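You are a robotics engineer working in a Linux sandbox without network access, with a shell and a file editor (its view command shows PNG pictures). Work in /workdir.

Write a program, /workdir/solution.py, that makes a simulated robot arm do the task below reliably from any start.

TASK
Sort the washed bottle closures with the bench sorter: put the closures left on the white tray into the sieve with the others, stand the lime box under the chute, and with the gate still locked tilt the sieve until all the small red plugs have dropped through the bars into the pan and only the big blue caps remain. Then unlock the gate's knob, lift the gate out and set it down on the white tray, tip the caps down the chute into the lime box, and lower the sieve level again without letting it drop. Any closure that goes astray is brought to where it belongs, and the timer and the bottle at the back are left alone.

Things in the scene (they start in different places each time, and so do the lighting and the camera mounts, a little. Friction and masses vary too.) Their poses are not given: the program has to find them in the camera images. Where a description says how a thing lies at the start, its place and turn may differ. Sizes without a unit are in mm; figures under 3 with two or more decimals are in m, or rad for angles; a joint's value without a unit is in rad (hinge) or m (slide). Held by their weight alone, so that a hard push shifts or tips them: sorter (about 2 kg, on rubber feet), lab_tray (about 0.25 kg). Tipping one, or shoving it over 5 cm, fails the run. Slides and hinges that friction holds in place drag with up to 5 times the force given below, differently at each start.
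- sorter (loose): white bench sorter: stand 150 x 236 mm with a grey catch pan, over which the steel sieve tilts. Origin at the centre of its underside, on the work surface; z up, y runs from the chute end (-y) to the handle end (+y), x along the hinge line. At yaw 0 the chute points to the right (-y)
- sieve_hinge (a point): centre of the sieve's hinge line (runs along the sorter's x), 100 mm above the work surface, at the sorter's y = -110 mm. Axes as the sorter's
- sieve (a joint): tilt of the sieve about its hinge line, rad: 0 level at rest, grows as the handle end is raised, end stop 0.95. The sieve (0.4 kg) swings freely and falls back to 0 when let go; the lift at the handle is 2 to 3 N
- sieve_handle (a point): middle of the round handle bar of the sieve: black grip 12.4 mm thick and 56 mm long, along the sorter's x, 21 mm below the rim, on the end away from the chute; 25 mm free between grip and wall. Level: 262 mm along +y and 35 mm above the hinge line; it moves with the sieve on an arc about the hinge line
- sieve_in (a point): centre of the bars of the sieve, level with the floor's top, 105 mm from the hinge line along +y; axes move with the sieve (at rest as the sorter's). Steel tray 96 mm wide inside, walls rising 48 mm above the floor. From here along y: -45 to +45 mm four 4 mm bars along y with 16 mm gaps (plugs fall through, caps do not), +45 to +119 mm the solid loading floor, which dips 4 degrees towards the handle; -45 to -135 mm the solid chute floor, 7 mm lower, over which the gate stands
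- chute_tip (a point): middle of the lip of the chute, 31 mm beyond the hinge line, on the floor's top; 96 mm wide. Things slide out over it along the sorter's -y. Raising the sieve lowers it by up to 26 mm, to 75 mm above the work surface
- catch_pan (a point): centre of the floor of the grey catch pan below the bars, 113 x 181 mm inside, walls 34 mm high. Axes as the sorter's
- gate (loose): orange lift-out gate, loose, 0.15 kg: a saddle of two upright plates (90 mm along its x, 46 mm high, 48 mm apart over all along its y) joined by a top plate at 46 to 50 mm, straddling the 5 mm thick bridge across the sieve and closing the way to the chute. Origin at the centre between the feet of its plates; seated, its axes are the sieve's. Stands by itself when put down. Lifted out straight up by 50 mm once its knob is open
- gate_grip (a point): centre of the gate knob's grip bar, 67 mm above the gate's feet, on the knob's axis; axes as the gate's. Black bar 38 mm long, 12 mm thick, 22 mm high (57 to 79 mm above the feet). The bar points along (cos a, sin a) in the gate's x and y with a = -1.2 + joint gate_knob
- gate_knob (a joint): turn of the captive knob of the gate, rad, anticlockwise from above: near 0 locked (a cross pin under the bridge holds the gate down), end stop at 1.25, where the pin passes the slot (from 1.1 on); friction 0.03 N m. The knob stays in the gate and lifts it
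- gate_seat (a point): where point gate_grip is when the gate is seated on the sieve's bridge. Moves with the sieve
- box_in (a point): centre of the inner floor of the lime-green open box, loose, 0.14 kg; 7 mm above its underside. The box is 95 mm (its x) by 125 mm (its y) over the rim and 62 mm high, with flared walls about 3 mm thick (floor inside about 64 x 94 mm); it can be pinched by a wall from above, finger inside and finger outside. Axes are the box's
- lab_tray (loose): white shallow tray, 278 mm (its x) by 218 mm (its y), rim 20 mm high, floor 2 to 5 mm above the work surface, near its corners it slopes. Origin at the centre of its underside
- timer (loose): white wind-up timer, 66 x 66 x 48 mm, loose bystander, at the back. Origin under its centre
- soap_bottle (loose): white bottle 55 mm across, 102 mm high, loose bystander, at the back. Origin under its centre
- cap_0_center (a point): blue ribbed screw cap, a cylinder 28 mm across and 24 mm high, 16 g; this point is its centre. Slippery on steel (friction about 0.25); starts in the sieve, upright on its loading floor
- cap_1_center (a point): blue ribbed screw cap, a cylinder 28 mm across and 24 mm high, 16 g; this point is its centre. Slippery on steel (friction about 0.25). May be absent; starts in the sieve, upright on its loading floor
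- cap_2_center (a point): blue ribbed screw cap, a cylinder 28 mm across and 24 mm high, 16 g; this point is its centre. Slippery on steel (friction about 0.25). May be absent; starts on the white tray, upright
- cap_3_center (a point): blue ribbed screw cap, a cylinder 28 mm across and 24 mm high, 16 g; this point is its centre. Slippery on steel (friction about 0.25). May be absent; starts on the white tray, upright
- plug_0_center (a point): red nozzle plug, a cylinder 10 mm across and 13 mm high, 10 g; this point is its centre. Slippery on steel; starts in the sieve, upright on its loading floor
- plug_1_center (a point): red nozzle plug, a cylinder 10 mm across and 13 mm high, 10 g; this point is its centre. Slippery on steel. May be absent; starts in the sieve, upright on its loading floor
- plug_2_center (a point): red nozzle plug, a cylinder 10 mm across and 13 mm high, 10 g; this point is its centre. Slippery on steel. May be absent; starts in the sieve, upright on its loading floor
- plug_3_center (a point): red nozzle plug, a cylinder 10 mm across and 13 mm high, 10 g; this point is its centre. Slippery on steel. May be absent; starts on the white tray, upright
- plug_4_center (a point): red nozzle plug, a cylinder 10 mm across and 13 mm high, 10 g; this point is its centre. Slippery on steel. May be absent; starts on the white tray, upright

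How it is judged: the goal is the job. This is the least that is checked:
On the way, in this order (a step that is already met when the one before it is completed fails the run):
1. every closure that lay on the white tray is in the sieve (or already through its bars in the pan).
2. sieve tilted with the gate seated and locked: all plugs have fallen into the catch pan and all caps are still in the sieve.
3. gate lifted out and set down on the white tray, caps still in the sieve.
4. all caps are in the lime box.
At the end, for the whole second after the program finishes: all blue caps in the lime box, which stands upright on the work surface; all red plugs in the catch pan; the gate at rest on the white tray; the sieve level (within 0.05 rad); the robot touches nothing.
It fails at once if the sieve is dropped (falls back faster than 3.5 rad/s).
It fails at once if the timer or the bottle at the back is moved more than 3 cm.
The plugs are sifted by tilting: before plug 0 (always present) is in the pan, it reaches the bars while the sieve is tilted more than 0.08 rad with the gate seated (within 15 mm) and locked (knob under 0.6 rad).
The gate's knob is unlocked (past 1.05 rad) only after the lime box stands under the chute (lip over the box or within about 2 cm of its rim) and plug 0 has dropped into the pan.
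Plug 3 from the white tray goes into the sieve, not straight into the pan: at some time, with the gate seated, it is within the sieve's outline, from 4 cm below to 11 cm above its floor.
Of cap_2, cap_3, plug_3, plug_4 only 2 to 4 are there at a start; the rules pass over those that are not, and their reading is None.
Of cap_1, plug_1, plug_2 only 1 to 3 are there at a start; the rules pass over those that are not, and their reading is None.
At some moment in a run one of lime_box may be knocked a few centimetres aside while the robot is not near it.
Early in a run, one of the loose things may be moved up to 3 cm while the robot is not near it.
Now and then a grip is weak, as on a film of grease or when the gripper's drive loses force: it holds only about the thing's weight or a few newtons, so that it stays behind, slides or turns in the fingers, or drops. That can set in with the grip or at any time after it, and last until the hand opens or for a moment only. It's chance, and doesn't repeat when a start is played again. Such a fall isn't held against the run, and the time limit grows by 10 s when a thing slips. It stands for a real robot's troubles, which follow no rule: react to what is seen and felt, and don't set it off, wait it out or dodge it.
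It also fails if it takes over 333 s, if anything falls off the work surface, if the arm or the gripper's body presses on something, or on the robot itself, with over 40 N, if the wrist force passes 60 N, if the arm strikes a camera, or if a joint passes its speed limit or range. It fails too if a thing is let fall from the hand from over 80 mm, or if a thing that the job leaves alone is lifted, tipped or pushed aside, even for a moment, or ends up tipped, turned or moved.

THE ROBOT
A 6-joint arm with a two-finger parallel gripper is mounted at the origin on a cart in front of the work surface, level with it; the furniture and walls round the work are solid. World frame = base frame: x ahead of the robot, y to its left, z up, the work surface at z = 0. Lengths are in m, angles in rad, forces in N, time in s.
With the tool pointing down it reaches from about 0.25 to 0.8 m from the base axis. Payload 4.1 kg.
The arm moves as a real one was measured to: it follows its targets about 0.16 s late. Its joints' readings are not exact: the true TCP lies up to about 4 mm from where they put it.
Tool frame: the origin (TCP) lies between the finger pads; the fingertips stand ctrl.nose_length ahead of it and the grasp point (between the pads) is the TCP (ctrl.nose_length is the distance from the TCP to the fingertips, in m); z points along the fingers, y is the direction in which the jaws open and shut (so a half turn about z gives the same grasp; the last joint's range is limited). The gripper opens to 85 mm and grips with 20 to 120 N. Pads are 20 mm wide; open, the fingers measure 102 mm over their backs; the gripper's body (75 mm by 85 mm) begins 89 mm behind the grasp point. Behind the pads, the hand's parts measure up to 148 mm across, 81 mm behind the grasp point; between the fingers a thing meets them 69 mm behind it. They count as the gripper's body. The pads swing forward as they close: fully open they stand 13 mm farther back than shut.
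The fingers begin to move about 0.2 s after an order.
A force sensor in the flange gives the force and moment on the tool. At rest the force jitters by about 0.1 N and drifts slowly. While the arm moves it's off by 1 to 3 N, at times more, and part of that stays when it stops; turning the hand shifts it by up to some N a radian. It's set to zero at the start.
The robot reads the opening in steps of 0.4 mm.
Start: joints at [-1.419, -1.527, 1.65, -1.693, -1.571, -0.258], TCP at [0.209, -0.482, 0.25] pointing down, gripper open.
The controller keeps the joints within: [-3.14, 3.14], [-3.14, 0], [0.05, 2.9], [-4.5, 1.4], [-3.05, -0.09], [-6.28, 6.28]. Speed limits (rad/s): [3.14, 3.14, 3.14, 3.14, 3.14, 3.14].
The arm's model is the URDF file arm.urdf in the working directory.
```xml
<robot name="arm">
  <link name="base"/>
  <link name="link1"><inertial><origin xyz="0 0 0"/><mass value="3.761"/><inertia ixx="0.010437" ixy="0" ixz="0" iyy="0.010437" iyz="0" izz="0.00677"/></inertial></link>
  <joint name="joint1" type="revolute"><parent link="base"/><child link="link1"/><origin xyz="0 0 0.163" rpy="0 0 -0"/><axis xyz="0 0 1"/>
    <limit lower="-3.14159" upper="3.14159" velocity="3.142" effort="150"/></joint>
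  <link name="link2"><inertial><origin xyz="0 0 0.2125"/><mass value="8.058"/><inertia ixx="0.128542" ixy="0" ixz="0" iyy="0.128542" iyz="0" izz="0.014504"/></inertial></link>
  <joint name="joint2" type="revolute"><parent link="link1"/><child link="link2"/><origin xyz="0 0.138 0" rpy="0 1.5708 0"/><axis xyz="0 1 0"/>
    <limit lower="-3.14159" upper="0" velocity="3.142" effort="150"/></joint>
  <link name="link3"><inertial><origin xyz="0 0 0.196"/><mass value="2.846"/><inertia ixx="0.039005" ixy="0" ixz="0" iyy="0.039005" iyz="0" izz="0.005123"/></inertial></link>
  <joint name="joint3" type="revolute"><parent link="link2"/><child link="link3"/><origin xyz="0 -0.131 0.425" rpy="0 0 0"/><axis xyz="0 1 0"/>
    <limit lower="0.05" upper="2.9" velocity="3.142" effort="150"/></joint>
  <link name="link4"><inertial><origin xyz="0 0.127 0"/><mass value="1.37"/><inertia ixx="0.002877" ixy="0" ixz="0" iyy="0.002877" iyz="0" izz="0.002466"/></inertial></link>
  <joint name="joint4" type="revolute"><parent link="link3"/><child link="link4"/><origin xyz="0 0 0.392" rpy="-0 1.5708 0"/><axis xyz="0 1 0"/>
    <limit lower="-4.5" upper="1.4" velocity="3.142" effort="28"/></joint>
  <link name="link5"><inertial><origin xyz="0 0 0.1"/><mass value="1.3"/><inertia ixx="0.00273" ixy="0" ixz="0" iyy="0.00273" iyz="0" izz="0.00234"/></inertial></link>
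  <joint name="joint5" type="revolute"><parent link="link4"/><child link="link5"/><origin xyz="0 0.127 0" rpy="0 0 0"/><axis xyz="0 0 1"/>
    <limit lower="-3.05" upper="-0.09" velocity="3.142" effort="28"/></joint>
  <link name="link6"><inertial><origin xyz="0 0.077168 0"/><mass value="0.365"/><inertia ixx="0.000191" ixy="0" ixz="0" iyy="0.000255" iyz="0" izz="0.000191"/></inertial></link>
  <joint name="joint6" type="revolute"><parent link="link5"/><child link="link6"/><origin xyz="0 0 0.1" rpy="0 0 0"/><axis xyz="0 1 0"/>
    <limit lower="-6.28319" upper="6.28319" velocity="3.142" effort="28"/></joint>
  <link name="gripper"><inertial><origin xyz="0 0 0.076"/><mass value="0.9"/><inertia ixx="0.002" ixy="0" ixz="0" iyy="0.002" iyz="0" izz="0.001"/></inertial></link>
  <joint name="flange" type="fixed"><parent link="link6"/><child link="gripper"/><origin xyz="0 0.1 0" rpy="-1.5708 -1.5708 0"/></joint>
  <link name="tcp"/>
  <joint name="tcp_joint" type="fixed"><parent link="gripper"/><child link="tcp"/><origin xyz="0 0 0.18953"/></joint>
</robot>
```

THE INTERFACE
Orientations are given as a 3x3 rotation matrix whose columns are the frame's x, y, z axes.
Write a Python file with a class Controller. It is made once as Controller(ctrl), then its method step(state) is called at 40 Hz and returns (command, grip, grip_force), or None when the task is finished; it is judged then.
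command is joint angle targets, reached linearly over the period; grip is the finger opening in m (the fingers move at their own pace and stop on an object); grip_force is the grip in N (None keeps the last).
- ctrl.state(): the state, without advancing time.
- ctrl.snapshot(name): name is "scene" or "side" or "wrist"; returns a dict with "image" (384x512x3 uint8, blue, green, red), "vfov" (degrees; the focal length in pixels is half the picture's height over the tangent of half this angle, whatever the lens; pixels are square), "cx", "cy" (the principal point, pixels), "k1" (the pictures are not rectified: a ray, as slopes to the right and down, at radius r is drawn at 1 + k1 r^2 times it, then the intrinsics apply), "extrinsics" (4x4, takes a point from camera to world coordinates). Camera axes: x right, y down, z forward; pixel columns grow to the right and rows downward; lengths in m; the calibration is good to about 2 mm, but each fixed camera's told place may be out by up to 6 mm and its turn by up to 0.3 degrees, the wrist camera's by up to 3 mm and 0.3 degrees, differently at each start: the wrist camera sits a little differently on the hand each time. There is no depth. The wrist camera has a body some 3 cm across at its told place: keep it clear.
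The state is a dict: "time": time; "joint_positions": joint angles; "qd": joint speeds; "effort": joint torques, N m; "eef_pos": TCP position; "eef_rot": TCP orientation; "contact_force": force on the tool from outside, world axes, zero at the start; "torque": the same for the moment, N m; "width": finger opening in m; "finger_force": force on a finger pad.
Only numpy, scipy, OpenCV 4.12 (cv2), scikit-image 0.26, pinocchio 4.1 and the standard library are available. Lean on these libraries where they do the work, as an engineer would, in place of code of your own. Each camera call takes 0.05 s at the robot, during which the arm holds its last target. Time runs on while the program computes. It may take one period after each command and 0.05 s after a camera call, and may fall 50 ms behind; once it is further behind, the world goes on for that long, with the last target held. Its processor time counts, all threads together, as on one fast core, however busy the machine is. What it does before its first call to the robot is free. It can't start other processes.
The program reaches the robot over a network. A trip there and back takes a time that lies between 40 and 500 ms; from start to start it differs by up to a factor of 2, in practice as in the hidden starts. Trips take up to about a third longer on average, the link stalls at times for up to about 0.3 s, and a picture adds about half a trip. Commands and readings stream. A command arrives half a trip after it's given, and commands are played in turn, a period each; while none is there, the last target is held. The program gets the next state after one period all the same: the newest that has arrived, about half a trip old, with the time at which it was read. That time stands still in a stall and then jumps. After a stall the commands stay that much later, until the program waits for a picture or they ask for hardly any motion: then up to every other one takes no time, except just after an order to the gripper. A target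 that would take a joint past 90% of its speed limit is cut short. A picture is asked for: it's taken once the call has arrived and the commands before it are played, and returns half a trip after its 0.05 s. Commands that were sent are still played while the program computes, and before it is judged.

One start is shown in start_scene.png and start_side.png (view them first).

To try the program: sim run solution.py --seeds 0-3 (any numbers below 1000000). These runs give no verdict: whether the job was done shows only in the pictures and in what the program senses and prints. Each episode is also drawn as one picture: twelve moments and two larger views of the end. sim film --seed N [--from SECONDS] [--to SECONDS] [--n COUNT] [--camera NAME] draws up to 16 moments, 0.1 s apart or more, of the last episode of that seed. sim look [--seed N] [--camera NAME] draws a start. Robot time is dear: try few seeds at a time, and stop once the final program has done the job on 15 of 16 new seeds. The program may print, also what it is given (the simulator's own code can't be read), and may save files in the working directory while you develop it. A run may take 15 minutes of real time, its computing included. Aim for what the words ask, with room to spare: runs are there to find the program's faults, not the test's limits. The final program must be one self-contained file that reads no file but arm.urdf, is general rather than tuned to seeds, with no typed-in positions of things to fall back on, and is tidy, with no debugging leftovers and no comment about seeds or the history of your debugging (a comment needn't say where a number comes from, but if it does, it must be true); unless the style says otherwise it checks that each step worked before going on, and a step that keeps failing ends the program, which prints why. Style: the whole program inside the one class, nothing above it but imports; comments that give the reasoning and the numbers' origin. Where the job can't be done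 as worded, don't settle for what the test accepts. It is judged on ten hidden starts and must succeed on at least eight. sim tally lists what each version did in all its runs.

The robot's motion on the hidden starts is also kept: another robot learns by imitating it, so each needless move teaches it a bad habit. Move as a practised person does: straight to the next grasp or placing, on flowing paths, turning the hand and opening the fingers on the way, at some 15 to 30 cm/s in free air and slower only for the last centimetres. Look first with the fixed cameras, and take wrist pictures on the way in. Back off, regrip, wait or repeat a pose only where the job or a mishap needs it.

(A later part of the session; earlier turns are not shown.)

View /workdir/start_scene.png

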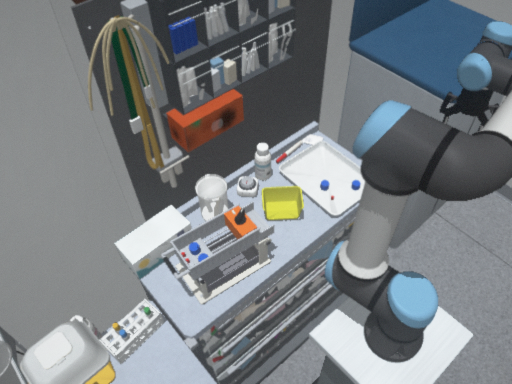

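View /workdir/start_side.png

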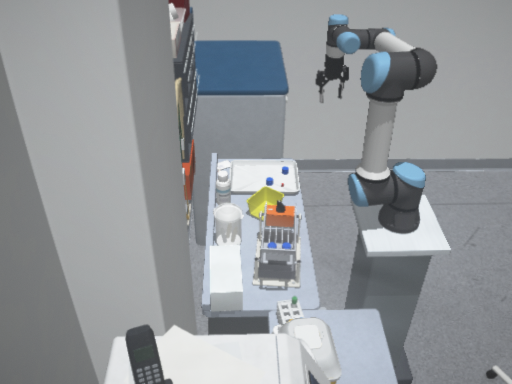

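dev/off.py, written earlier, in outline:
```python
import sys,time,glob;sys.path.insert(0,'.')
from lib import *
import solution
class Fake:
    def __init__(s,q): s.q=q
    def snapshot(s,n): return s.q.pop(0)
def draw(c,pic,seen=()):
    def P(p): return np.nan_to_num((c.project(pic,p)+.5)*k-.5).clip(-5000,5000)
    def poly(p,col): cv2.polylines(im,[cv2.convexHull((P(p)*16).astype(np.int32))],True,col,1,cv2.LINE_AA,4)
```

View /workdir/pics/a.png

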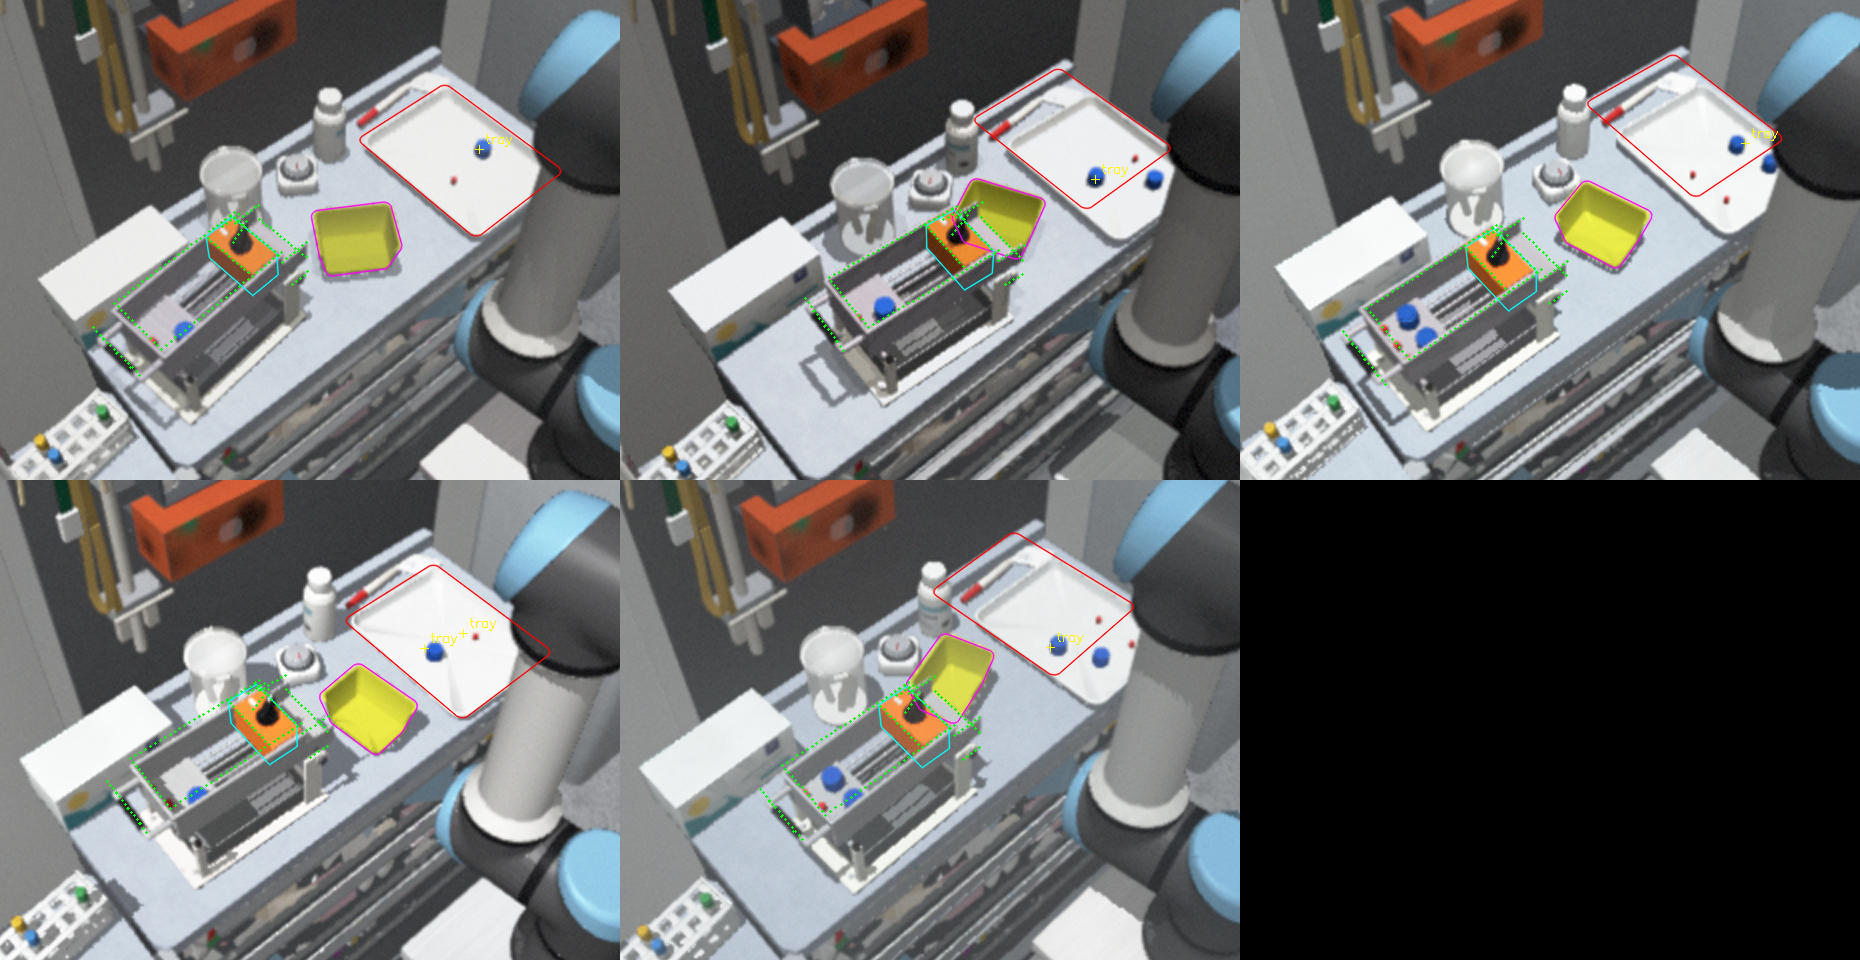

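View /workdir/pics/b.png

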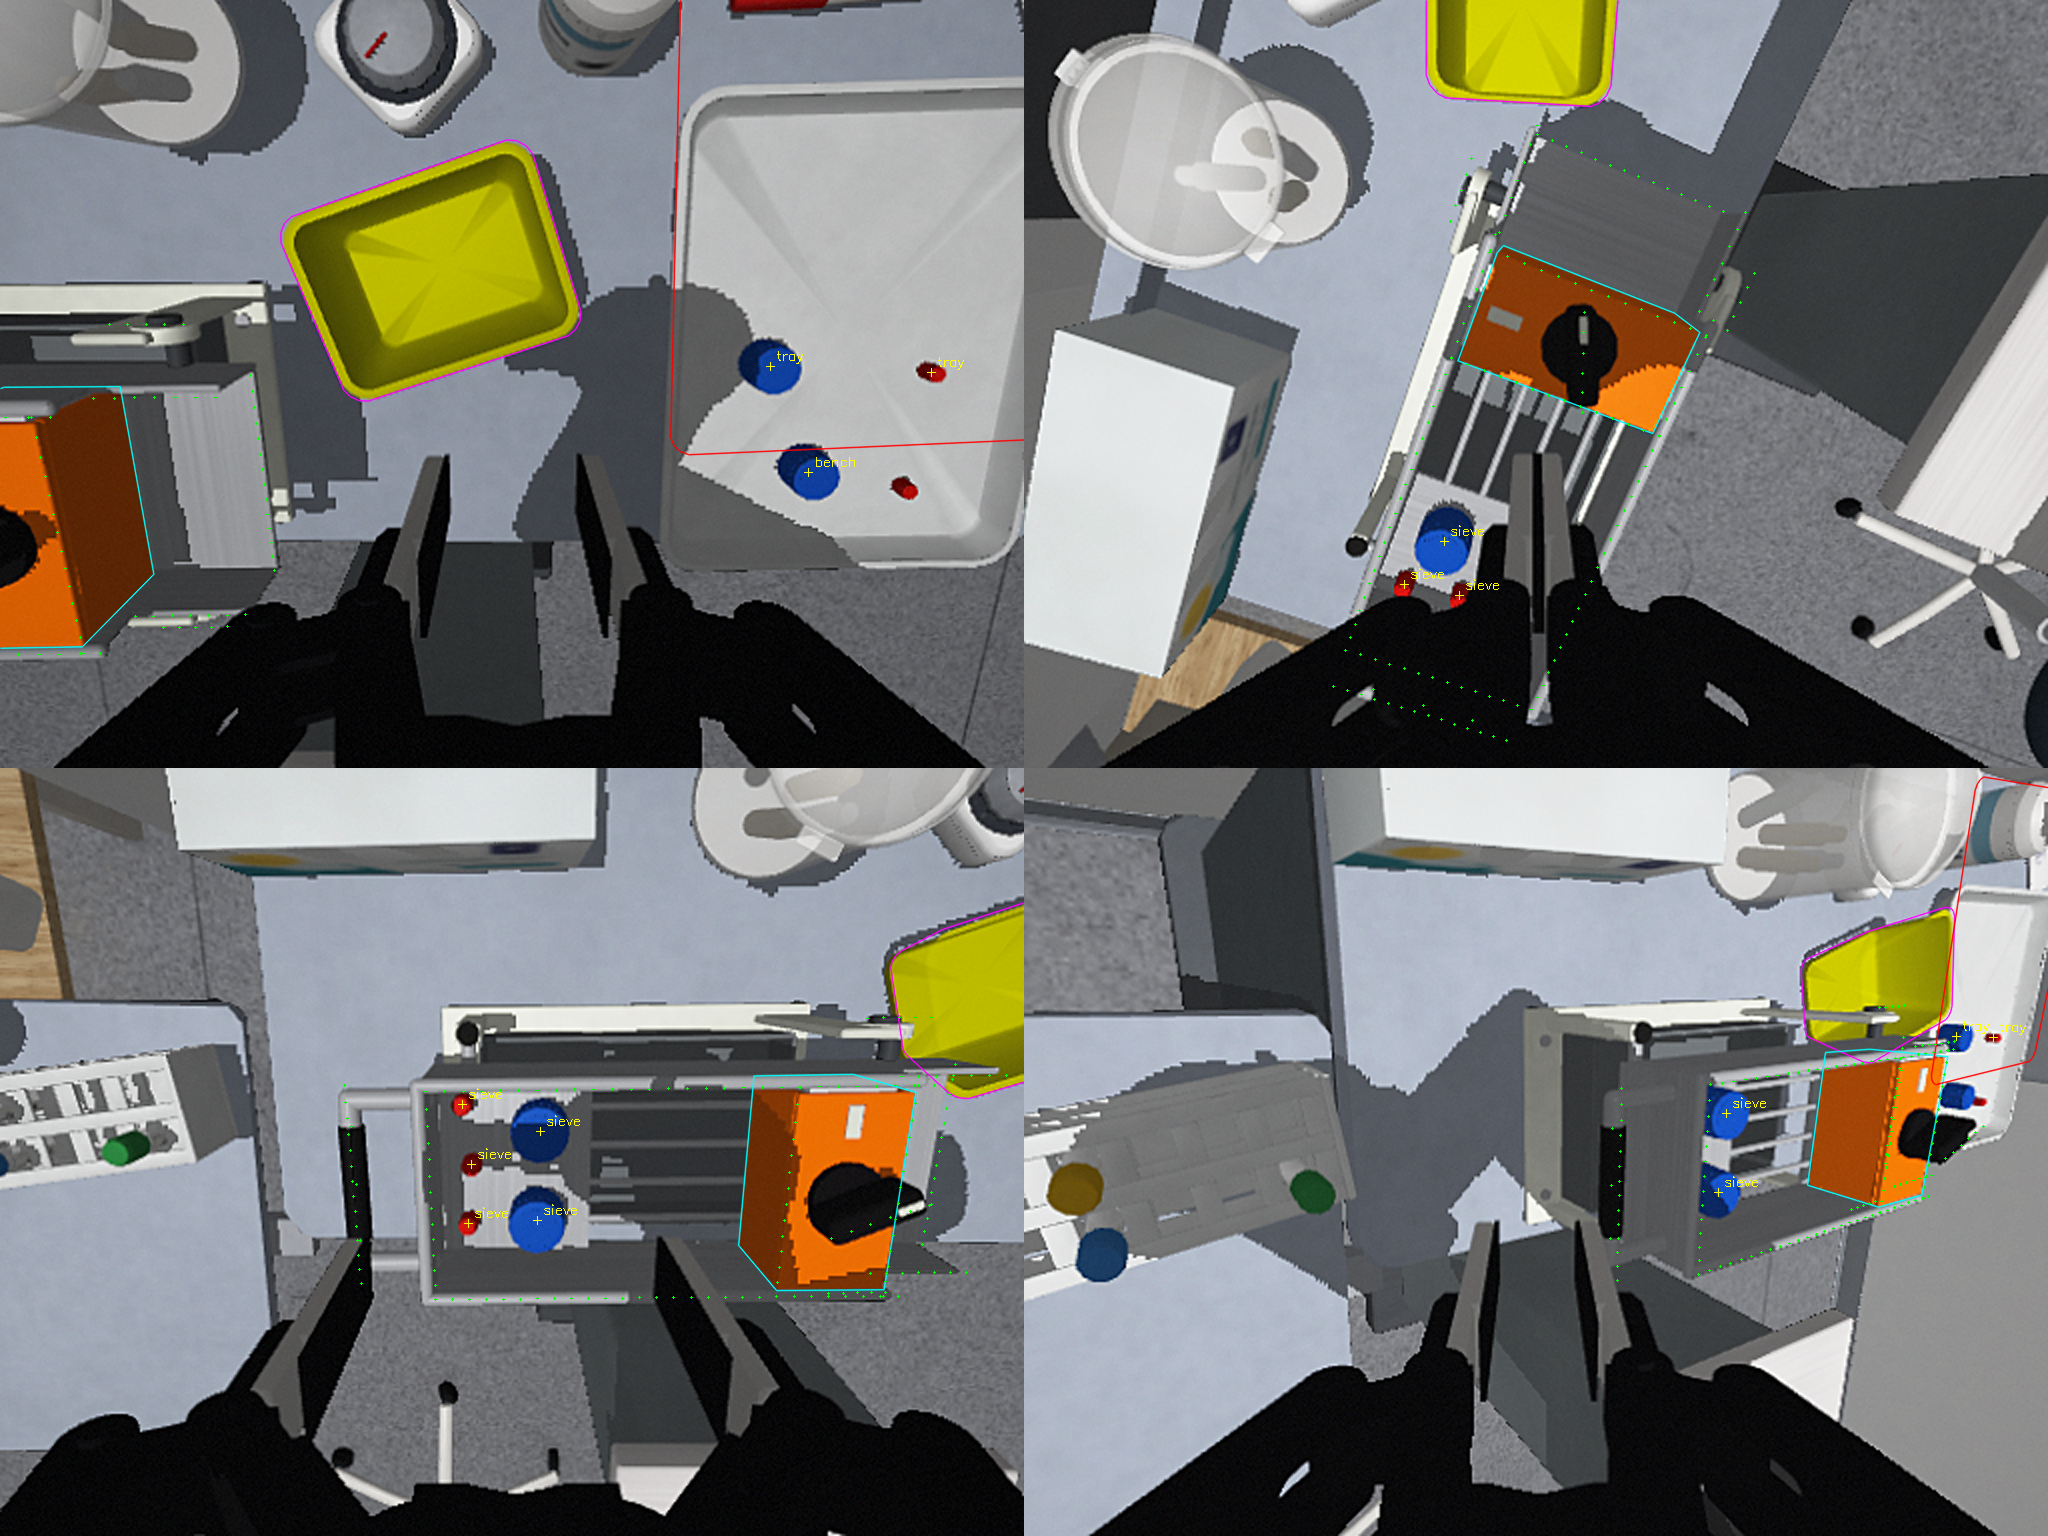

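```bash
cd /workdir; cat > dev/t5.py <<'E'
from off import *
ims=[]
for f in sorted(glob.glob('data/p2_*'))+['data/p1_0.pkl']:
    P,L=pickle.load(open(f,'rb'));row=[]
    for p in P[:2]:
        o=ortho(p,.018,.25,.8,-.5,0,.0025).astype(np.float32)+5
        ch=np.log(o[...,2]/o[...,0]);br=np.log(o[...,2])
        row+=[o.clip(0,255).astype(np.uint8),cv2.cvtColor((128+ch*600).clip(0,255).astype(np.uint8),8)]
        hsv=cv2.cvtColor(p['image'],cv2.COLOR_BGR2HSV);m=((hsv[...,0]>165)|(hsv[...,0]<8))&(hsv[...,1]>45)
        n,l,s,c=cv2.connectedComponentsWithStats(m.astype(np.uint8))
        for i in range(1,n):
            a=back(p,c[i],.01)[0]
            if .36<a[0]<.6 and -.39<a[1]<-.18: print(p['name'],a,sorted(hsv[l==i][:,1].tolist())[::-1],np.unique(hsv[l==i][:,0]))
    ims.append(np.hstack(row))
cv2.imwrite('pics/a.png',tile(ims,2))
E
python dev/t5.py
```

View /workdir/pics/a.png

```text
scene [ 0.4552 -0.2272  0.01  ] [139, 132, 129, 126, 93, 81, 68, 64, 61, 50] [  0   1   2 179]
side [ 0.4579 -0.2196  0.01  ] [125, 107, 98, 97, 95, 84, 50, 46] [0 1]
scene [ 0.4628 -0.3471  0.01  ] [163, 146, 122, 108, 94, 69, 59, 55, 53] [  0 178 179]
side [ 0.4594 -0.3449  0.01  ] [114, 99, 98, 67, 65, 60] [  0 179]
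scene [ 0.4764 -0.2328  0.01  ] [171, 154, 120, 91, 90, 87, 85, 68, 59] [  0   1 179]
scene [ 0.403  -0.2382  0.01  ] [163, 145, 118, 111, 108, 90, 76, 68, 68, 57] [0 1 2]
side [ 0.4692 -0.2442  0.01  ] [118, 117, 112, 92, 82, 55, 47] [  0   1 179]
side [ 0.3965 -0.2488  0.01  ] [136, 111, 101, 94, 88, 76] [0 1]
scene [ 0.4241 -0.3626  0.01  ] [51] [175]
scene [ 0.4563 -0.2975  0.01  ] [175, 145, 139, 133, 128, 82, 75, 74, 52, 46] [0 1 2]
side [ 0.4731 -0.2895  0.01  ] [156, 154, 112, 106, 100, 88, 77, 59, 58, 47] [  0   1 179]
scene [ 0.453  -0.3278  0.01  ] [145, 131, 97, 96, 90, 83, 69, 65, 59, 55, 55] [  0   1 179]
scene [ 0.3792 -0.3259  0.01  ] [141, 135, 134, 127, 94, 78, 72, 70, 56, 50] [0 1]
side [ 0.4591 -0.3136  0.01  ] [130, 112, 86, 74, 66, 61, 51] [  0 179]
side [ 0.3871 -0.3121  0.01  ] [141, 134, 89, 75, 58, 54, 47] [  0 178 179]
```

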